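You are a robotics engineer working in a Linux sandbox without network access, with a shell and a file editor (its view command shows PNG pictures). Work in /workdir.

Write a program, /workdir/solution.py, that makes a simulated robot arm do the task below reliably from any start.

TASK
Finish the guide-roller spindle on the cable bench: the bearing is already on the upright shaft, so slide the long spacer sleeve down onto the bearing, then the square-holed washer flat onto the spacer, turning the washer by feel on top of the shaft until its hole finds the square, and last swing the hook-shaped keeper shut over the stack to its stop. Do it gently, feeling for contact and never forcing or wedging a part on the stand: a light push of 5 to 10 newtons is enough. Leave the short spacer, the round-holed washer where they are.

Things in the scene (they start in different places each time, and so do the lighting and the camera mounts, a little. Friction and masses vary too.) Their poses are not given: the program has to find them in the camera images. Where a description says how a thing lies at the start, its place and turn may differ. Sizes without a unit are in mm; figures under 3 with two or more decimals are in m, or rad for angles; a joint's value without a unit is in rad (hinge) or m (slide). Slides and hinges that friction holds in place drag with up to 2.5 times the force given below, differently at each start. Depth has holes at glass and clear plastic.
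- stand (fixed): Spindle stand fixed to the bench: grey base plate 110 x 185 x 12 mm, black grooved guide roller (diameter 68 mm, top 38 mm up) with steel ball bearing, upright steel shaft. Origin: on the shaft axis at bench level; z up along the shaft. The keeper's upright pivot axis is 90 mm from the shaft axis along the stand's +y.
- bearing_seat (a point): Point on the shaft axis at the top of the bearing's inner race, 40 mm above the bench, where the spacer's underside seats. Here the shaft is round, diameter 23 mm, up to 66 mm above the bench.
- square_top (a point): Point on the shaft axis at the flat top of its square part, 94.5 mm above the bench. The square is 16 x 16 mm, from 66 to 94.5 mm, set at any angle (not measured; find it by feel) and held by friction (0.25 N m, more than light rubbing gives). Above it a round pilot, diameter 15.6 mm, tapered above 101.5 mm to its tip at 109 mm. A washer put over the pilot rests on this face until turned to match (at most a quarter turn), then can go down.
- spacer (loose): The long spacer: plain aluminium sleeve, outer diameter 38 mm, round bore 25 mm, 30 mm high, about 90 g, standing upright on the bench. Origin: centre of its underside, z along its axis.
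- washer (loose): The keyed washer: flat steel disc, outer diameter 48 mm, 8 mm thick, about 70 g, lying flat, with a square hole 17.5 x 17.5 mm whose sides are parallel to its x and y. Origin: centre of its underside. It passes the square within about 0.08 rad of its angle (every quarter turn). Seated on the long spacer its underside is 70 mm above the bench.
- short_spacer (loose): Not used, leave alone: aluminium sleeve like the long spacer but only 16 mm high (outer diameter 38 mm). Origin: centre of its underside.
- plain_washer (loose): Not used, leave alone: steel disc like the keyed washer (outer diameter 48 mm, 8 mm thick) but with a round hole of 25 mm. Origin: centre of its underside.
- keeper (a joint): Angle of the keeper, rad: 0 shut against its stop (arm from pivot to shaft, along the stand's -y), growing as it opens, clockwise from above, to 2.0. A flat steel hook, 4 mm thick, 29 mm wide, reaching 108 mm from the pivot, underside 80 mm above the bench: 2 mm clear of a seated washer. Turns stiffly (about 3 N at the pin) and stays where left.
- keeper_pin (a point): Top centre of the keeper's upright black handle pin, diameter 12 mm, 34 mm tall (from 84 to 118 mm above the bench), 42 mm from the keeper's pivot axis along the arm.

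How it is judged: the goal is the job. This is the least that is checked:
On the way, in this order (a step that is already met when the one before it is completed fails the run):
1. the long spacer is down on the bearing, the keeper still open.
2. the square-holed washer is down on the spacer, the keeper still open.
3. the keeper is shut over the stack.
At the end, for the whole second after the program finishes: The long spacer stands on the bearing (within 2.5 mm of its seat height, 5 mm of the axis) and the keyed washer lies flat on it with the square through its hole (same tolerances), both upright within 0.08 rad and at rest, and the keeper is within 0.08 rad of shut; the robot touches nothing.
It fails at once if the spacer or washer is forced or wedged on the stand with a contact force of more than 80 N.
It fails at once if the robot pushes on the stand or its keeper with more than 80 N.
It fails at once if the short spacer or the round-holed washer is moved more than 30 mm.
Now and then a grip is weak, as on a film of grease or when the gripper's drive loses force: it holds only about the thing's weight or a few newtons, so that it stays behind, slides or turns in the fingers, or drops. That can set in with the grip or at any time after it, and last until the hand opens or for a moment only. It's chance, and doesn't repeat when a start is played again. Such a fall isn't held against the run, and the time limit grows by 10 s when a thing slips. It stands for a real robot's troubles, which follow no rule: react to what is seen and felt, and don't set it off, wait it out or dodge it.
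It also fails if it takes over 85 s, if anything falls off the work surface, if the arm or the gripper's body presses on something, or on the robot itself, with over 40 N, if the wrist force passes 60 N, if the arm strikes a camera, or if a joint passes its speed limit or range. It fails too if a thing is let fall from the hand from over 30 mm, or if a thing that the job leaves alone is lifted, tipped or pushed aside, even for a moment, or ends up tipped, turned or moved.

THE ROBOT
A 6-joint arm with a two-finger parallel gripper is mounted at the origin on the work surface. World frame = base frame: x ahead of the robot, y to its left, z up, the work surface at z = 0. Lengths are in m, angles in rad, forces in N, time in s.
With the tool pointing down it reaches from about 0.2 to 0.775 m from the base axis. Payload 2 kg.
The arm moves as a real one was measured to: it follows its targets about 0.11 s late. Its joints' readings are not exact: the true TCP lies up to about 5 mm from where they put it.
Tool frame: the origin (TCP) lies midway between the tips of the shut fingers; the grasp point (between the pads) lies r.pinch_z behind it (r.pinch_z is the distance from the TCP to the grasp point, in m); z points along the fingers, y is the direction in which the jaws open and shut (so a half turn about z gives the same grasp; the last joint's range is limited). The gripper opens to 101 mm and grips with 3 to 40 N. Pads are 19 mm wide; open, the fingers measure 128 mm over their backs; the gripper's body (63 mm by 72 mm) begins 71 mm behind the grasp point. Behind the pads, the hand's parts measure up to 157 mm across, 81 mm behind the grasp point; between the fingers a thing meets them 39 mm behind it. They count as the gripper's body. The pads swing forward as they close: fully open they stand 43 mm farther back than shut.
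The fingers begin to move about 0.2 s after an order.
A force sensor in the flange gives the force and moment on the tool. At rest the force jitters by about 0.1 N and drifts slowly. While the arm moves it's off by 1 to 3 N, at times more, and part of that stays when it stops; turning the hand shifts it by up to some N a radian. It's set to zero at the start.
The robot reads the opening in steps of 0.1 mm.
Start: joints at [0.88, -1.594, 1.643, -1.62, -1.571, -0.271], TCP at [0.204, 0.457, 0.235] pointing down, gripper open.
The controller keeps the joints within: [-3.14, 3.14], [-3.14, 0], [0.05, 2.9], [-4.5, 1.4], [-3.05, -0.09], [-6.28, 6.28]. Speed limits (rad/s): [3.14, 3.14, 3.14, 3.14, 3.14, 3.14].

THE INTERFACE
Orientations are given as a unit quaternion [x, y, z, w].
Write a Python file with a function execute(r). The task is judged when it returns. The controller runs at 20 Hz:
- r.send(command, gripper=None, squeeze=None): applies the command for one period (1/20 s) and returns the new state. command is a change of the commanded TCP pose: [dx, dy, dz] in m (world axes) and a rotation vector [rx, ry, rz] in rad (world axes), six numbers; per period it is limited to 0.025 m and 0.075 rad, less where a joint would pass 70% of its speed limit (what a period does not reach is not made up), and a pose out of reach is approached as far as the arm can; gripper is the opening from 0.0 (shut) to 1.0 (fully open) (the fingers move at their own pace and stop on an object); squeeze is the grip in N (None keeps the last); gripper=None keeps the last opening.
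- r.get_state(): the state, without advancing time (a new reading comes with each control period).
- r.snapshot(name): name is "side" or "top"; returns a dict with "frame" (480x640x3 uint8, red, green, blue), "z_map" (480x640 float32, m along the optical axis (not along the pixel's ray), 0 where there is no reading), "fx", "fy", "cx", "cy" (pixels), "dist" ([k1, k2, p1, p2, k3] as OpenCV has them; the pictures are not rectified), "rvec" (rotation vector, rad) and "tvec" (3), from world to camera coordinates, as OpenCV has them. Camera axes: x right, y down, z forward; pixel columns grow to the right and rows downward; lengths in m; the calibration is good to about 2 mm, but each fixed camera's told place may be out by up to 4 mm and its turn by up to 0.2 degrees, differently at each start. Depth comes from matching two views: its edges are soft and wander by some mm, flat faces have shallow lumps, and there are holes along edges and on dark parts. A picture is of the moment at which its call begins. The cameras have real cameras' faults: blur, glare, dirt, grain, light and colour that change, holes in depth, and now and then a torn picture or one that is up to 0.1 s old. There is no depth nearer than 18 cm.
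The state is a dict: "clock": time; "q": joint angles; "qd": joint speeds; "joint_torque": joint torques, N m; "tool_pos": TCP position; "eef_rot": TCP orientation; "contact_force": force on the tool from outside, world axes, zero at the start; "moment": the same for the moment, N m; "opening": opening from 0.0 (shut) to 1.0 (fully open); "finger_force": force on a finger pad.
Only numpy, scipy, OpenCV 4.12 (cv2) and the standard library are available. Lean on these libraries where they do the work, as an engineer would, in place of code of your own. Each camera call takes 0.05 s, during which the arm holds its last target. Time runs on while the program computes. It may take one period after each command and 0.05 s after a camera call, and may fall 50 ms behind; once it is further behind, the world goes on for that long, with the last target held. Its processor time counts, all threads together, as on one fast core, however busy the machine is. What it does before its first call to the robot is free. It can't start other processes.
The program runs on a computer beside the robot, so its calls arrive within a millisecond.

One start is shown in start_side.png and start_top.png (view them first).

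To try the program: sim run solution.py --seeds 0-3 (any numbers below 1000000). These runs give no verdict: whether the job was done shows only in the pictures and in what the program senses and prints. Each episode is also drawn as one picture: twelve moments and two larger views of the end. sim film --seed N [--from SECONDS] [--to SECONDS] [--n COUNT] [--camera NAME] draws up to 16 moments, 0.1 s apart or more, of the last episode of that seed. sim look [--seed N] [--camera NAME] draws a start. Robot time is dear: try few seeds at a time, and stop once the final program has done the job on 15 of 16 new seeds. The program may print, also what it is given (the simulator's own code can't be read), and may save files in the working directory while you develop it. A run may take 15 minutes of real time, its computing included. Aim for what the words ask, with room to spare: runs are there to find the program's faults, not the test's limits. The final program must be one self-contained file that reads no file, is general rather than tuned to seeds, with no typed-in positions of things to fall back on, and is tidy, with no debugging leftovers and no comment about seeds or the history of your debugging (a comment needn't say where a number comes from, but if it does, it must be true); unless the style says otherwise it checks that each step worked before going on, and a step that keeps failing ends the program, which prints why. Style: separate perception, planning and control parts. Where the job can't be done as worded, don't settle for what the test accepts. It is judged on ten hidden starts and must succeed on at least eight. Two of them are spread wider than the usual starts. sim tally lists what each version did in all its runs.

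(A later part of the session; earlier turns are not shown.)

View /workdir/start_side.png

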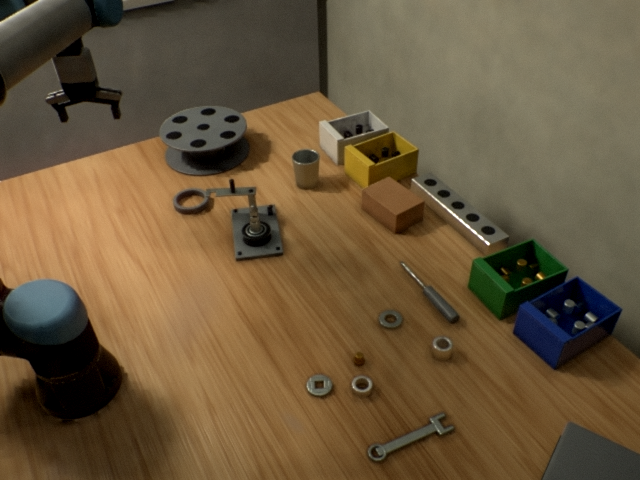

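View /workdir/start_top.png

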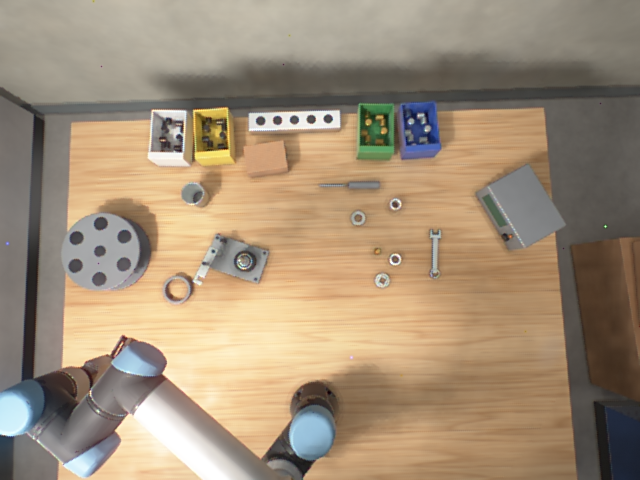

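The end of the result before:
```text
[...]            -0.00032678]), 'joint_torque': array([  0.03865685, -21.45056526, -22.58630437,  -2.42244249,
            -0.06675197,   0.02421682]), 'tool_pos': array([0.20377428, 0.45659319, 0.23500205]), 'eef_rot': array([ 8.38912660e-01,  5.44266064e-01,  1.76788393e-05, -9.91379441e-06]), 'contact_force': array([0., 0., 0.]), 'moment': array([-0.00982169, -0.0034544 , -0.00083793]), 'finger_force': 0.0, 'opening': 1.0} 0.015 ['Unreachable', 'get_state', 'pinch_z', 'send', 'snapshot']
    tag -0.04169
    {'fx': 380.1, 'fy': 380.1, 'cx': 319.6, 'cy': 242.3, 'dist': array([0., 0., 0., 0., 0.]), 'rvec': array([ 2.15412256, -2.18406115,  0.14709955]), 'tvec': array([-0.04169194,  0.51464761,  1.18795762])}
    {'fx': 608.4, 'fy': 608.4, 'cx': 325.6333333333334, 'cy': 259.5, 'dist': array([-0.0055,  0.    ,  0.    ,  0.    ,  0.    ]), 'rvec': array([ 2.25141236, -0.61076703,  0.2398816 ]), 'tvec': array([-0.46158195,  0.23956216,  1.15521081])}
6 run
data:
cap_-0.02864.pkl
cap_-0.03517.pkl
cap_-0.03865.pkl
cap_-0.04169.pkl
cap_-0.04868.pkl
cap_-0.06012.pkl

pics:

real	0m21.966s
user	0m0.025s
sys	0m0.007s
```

```bash
cd /workdir/data; i=0; for t in 04868 02864 06012 03517 03865 04169; do mv cap_-0.$t.pkl s$i.pkl; i=$((i+1)); done; cd ..; cat > dev/view.py <<'E'
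import numpy as np, cv2, pickle,sys
def ortho(s,img,z,x0=0.2,x1=0.75,y0=-0.45,y1=0.45,res=0.001):
    X,Y=np.meshgrid(np.arange(x1,x0,-res),np.arange(y1,y0,-res),indexing='ij')
    P=np.stack([X,Y,np.full_like(X,z)],-1)
    R=cv2.Rodrigues(s['rvec'])[0]; C=P@R.T+s['tvec']
    x=C[...,0]/C[...,2];y=C[...,1]/C[...,2];k=1+s['dist'][0]*(x*x+y*y)
    return cv2.remap(img,(x*k*s['fx']+s['cx']).astype('f4'),(y*k*s['fy']+s['cy']).astype('f4'),cv2.INTER_CUBIC)
def cloud(s,z):
    v,u=np.mgrid[:480,:640]
    x=(u-s['cx'])/s['fx'];y=(v-s['cy'])/s['fy'];k=1+s['dist'][0]*(x*x+y*y)
    C=np.stack([x/k*z,y/k*z,z],-1);R=cv2.Rodrigues(s['rvec'])[0]
    return (C-s['tvec'])@R
def load(i):
    d=pickle.load(open(f'data/s{i}.pkl','rb'));o={}
    for n in d:
        img=np.median([s['frame'] for s in d[n]],0).astype('u1')
        Z=np.array([s['z_map'] for s in d[n]]);Z[Z==0]=np.nan
        o[n]=(d[n][0],img,np.nanmedian(Z,0))
    return o
if __name__=='__main__':
    import warnings;warnings.simplefilter('ignore')
    rows=[]
    for i in range(6):
        o=load(i); rows.append(np.hstack([o['top'][1],o['side'][1]]))
    cv2.imwrite('pics/a.png',np.vstack(rows[:3])[...,::-1]);cv2.imwrite('pics/b.png',np.vstack(rows[3:])[...,::-1])
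    o=load(0);rows=[]
    for n,(a,b,c,d_) in (('top',(160,320,150,450)),('side',(160,420,160,480))):
        s,img,z=o[n];h=cloud(s,z)[...,2]
        hc=cv2.applyColorMap(np.clip((np.nan_to_num(h)+0.01)/0.07*255,0,255).astype('u1'),cv2.COLORMAP_TURBO);hc[np.isnan(h)]=0
        t=np.hstack([img[a:b,c:d_,::-1],hc[a:b,c:d_]]);f=1800/t.shape[1]
        rows.append(cv2.resize(t,(1800,int(t.shape[0]*f)),interpolation=cv2.INTER_CUBIC))
    cv2.imwrite('pics/c.png',np.vstack(rows))
E
python3 dev/view.py
```

View /workdir/pics/a.png

View /workdir/pics/b.png

View /workdir/pics/c.png

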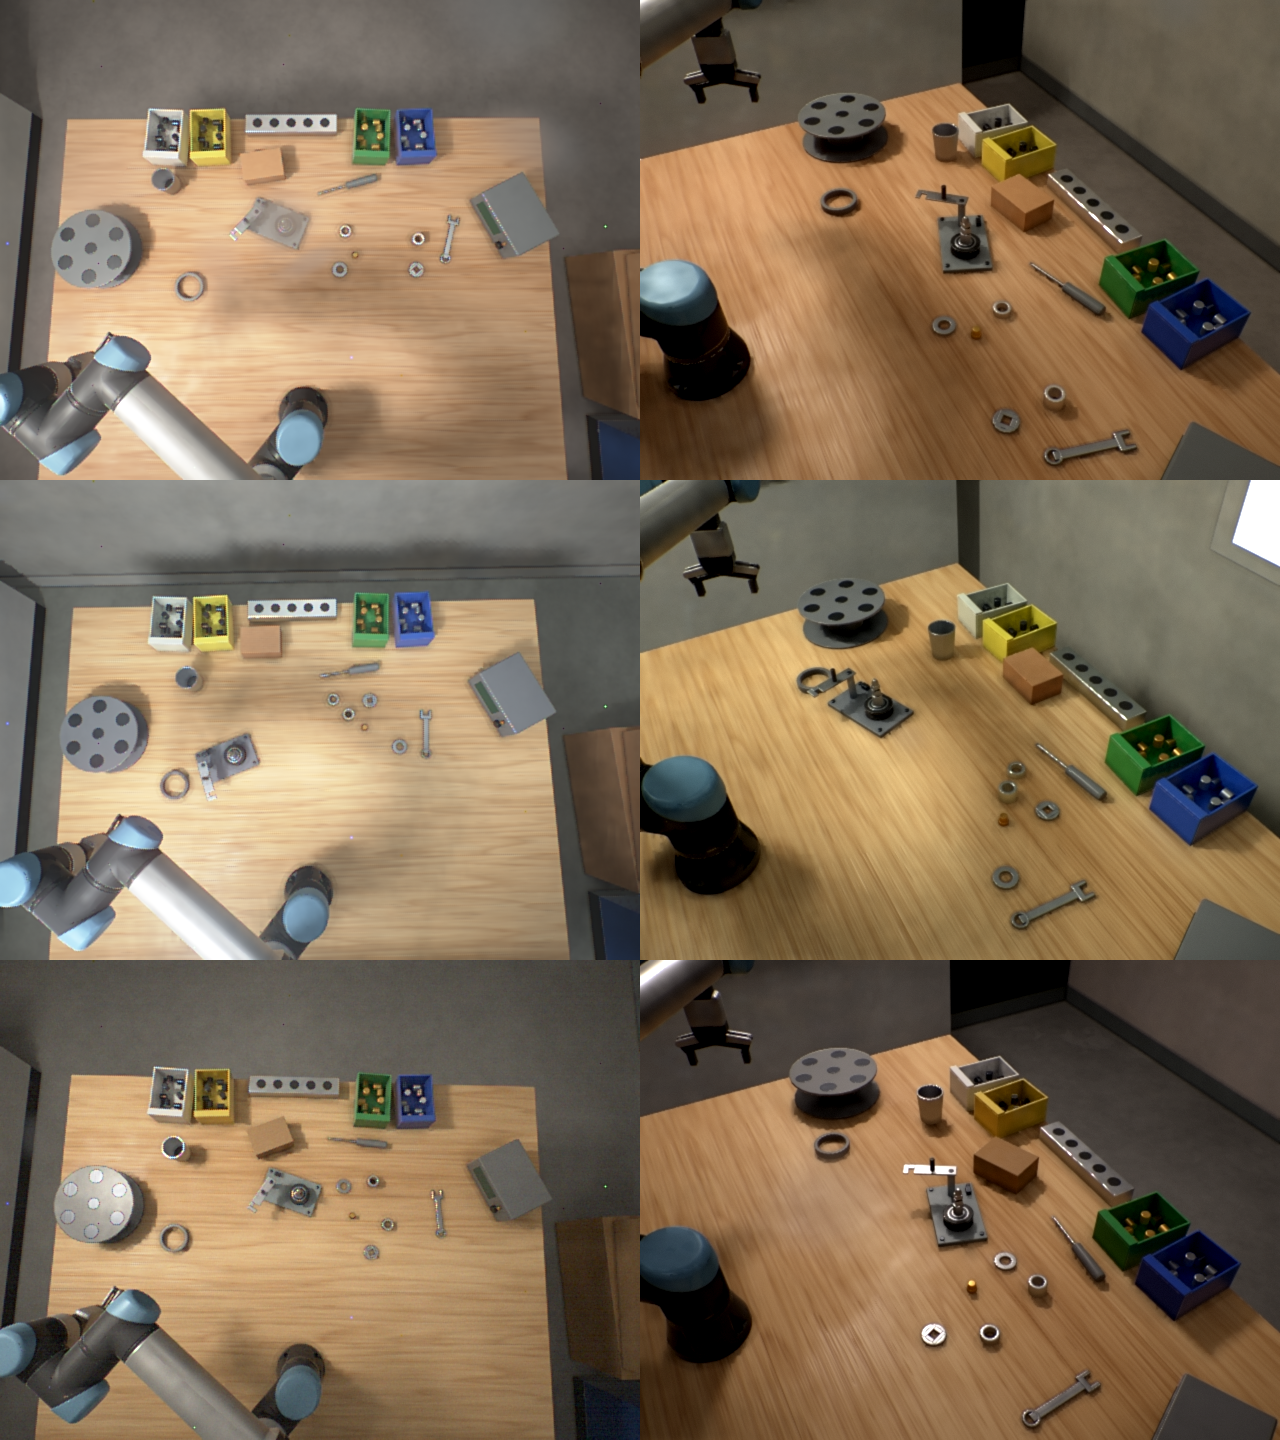

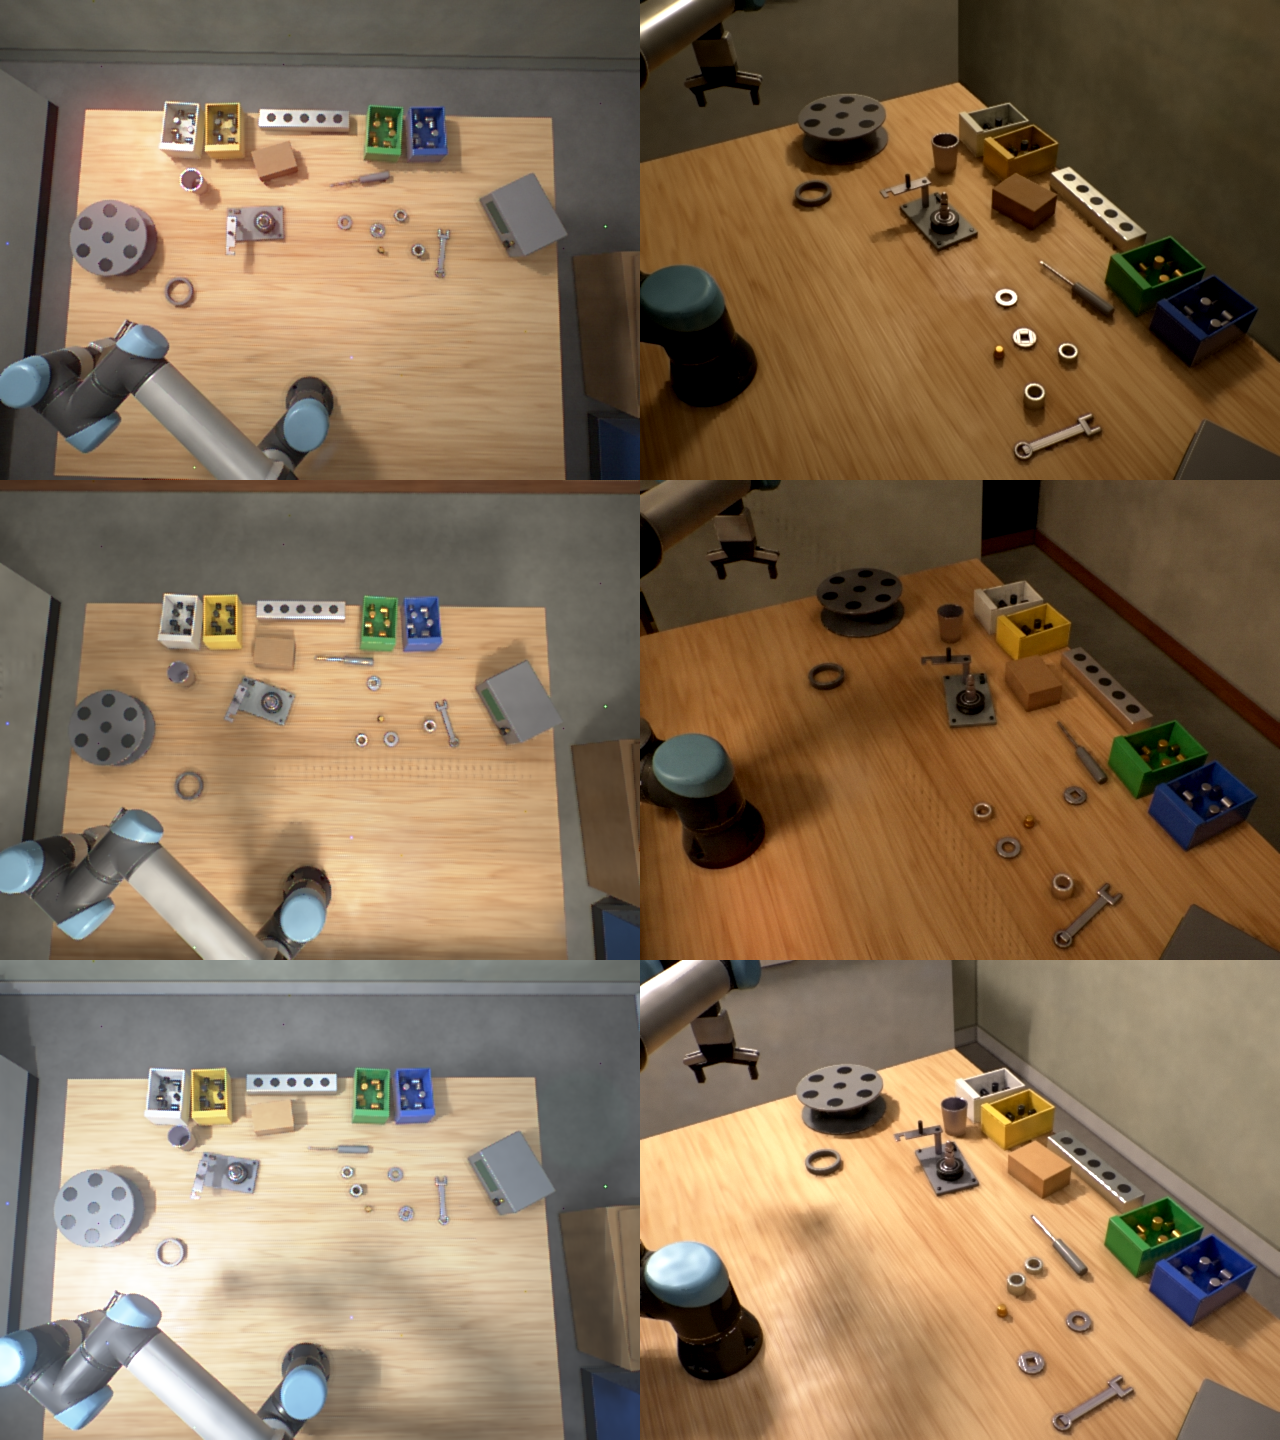

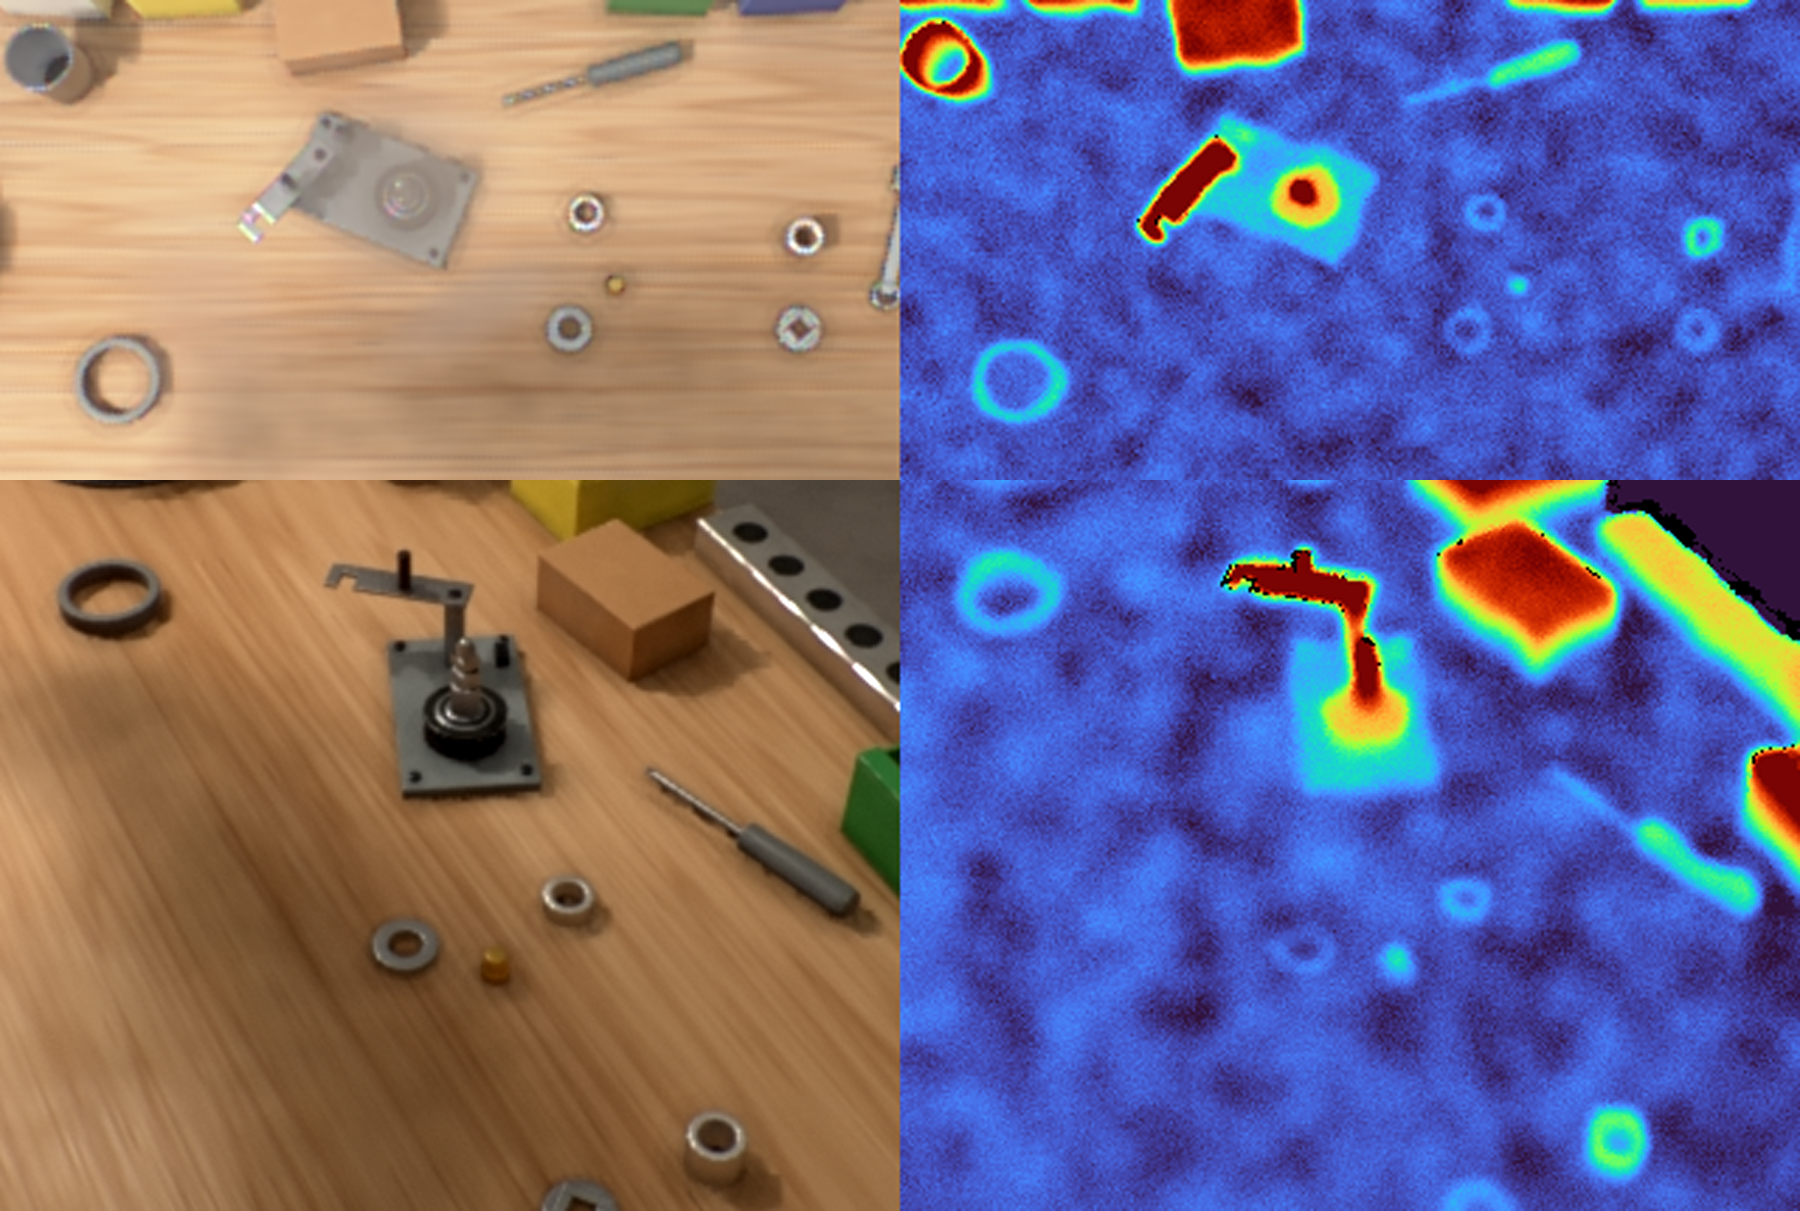

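```bash
cd /workdir; cat > dev/v2.py <<'E'
from view import *
import warnings;warnings.simplefilter('ignore')
cs=[(325,230),(225,220),(310,240),(295,210),(325,205),(300,200)]
ct=[(275,222),(228,280),(288,232),(255,228),(260,220),(226,215)]
T=[];U=[]
for i in range(6):
    o=load(i);u,v=cs[i]
    g=lambda im:(255*(im/255.)**0.7).astype('u1')
    T.append(cv2.resize(g(o['side'][1][v-60:v+60,u-60:u+60,::-1]),(600,600),interpolation=cv2.INTER_CUBIC))
    u,v=ct[i]
    U.append(cv2.resize(o['top'][1][v-50:v+50,u-50:u+50,::-1],(600,600),interpolation=cv2.INTER_CUBIC))
    for n in o:
        s=o[n][0];R=cv2.Rodrigues(s['rvec'])[0];print(n,-R.T@s['tvec'])
cv2.imwrite('pics/a.png',np.vstack([np.hstack(T[:3]),np.hstack(T[3:])]))
cv2.imwrite('pics/b.png',np.vstack([np.hstack(U[:3]),np.hstack(U[3:])]))
rows=[]
for i in range(6):
    o=load(i)
    rows.append(np.vstack([ortho(o[n][0],o[n][1],0.008,0.3,0.68,-0.42,-0.02,0.00065) for n in o]))
cv2.imwrite('pics/c.png',np.hstack(rows[:3])[...,::-1]);cv2.imwrite('pics/d.png',np.hstack(rows[3:])[...,::-1])
d=pickle.load(open('data/s1.pkl','rb'))
cv2.imwrite('pics/e.png',np.vstack([np.hstack([cv2.resize(s['frame'][170:270,170:270,::-1],None,fx=4,fy=4,interpolation=cv2.INTER_NEAREST) for s in d['side'][k:k+4]]) for k in(0,4)]+[np.hstack([cv2.resize(cv2.applyColorMap(np.clip((cloud(s,s['z_map'])[170:270,170:270,2]+.01)*2000,0,255).astype('u1'),20),None,fx=4,fy=4,interpolation=cv2.INTER_NEAREST) for s in d['side'][:4]])]))
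E
python3 dev/v2.py
```

View /workdir/pics/a.png

View /workdir/pics/b.png

View /workdir/pics/c.png

View /workdir/pics/d.png

View /workdir/pics/e.png

```text
top [ 0.37737045 -0.04834422  1.22670478]
side [ 0.09293373 -0.84199277  0.93503215]
top [ 0.36233798 -0.03852664  1.24935216]
side [ 0.09244463 -0.82745596  0.94921014]
top [ 0.37201409 -0.02061487  1.25242707]
side [ 0.08816478 -0.82475681  0.97061306]
top [ 0.38527653 -0.03753763  1.25375932]
side [ 0.07252483 -0.82005566  0.93478433]
top [ 0.36298391 -0.05133917  1.25361516]
side [ 0.10817025 -0.85391048  0.96369713]
top [ 0.3712528  -0.02603079  1.24070039]
side [ 0.07657008 -0.8305709   0.95354545]
```

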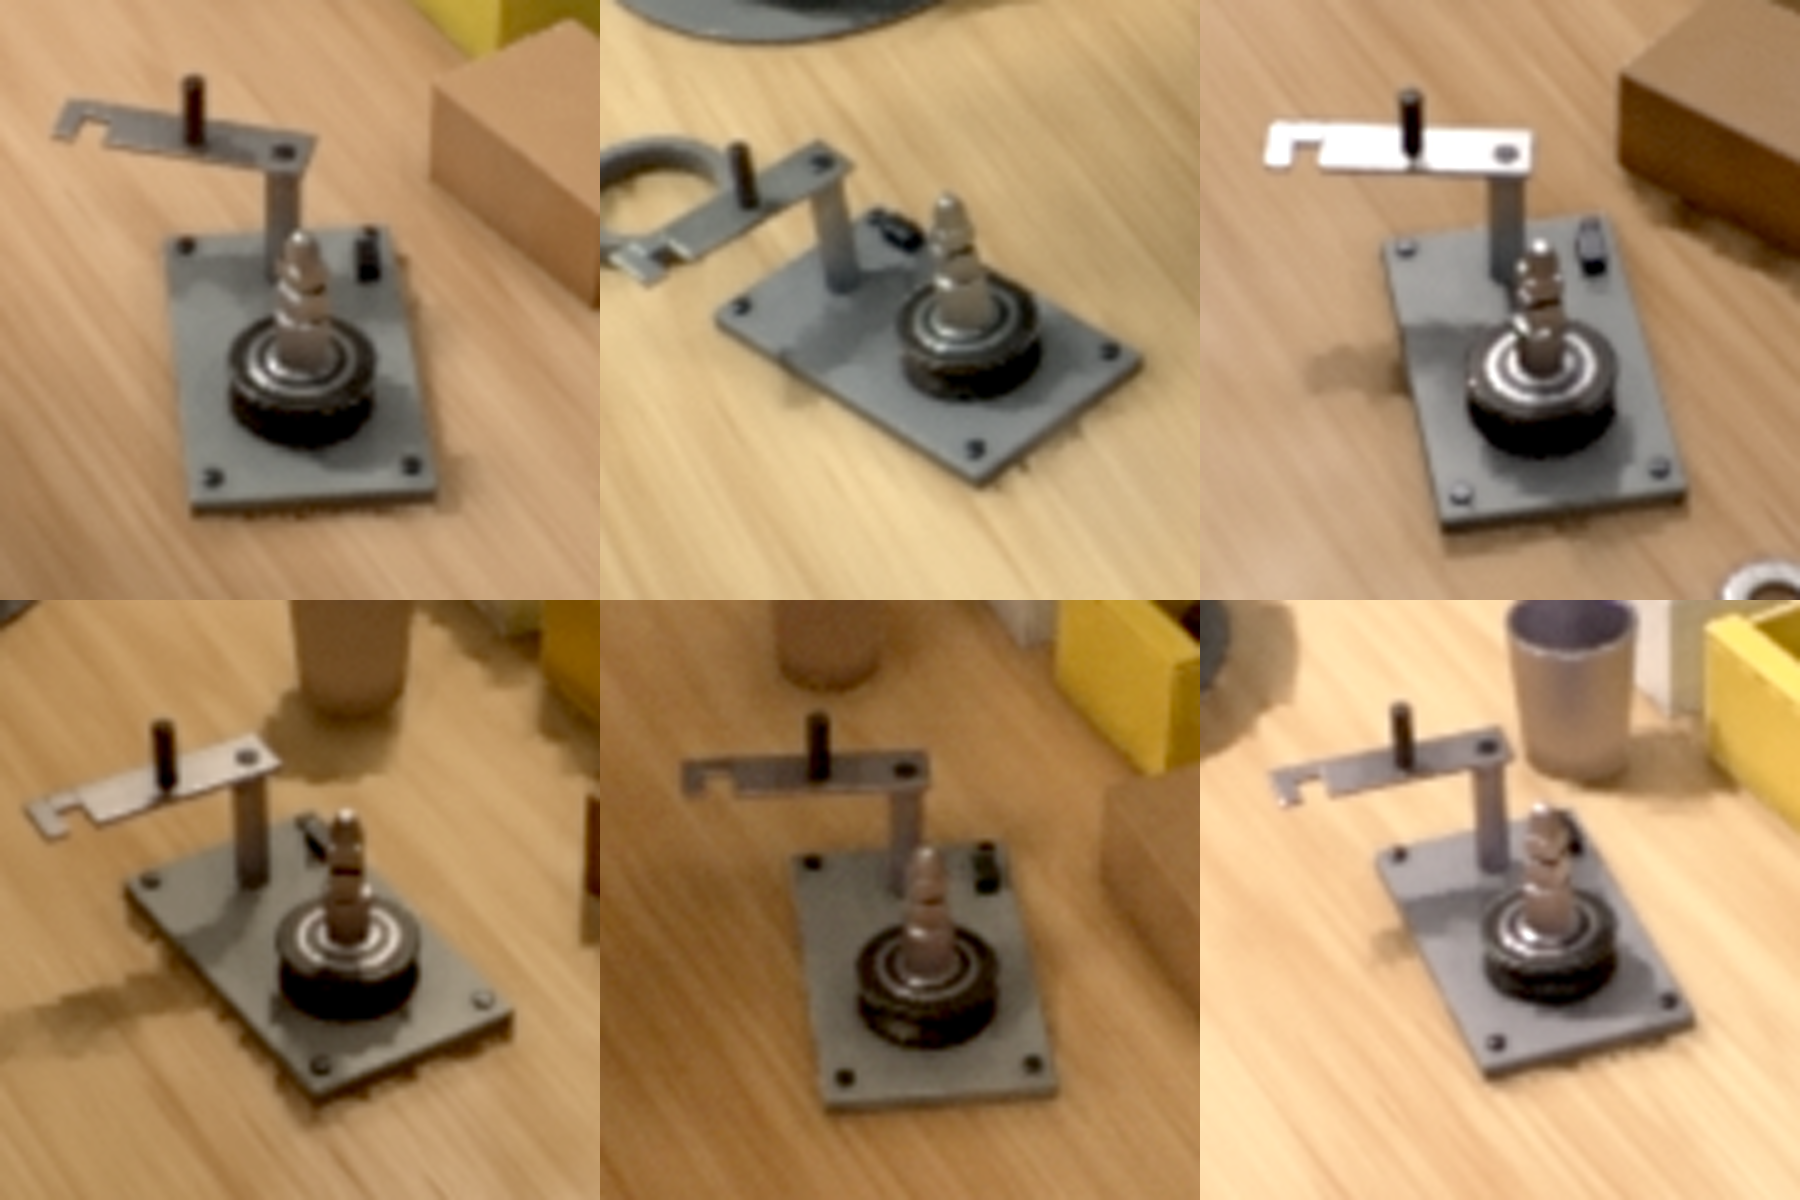

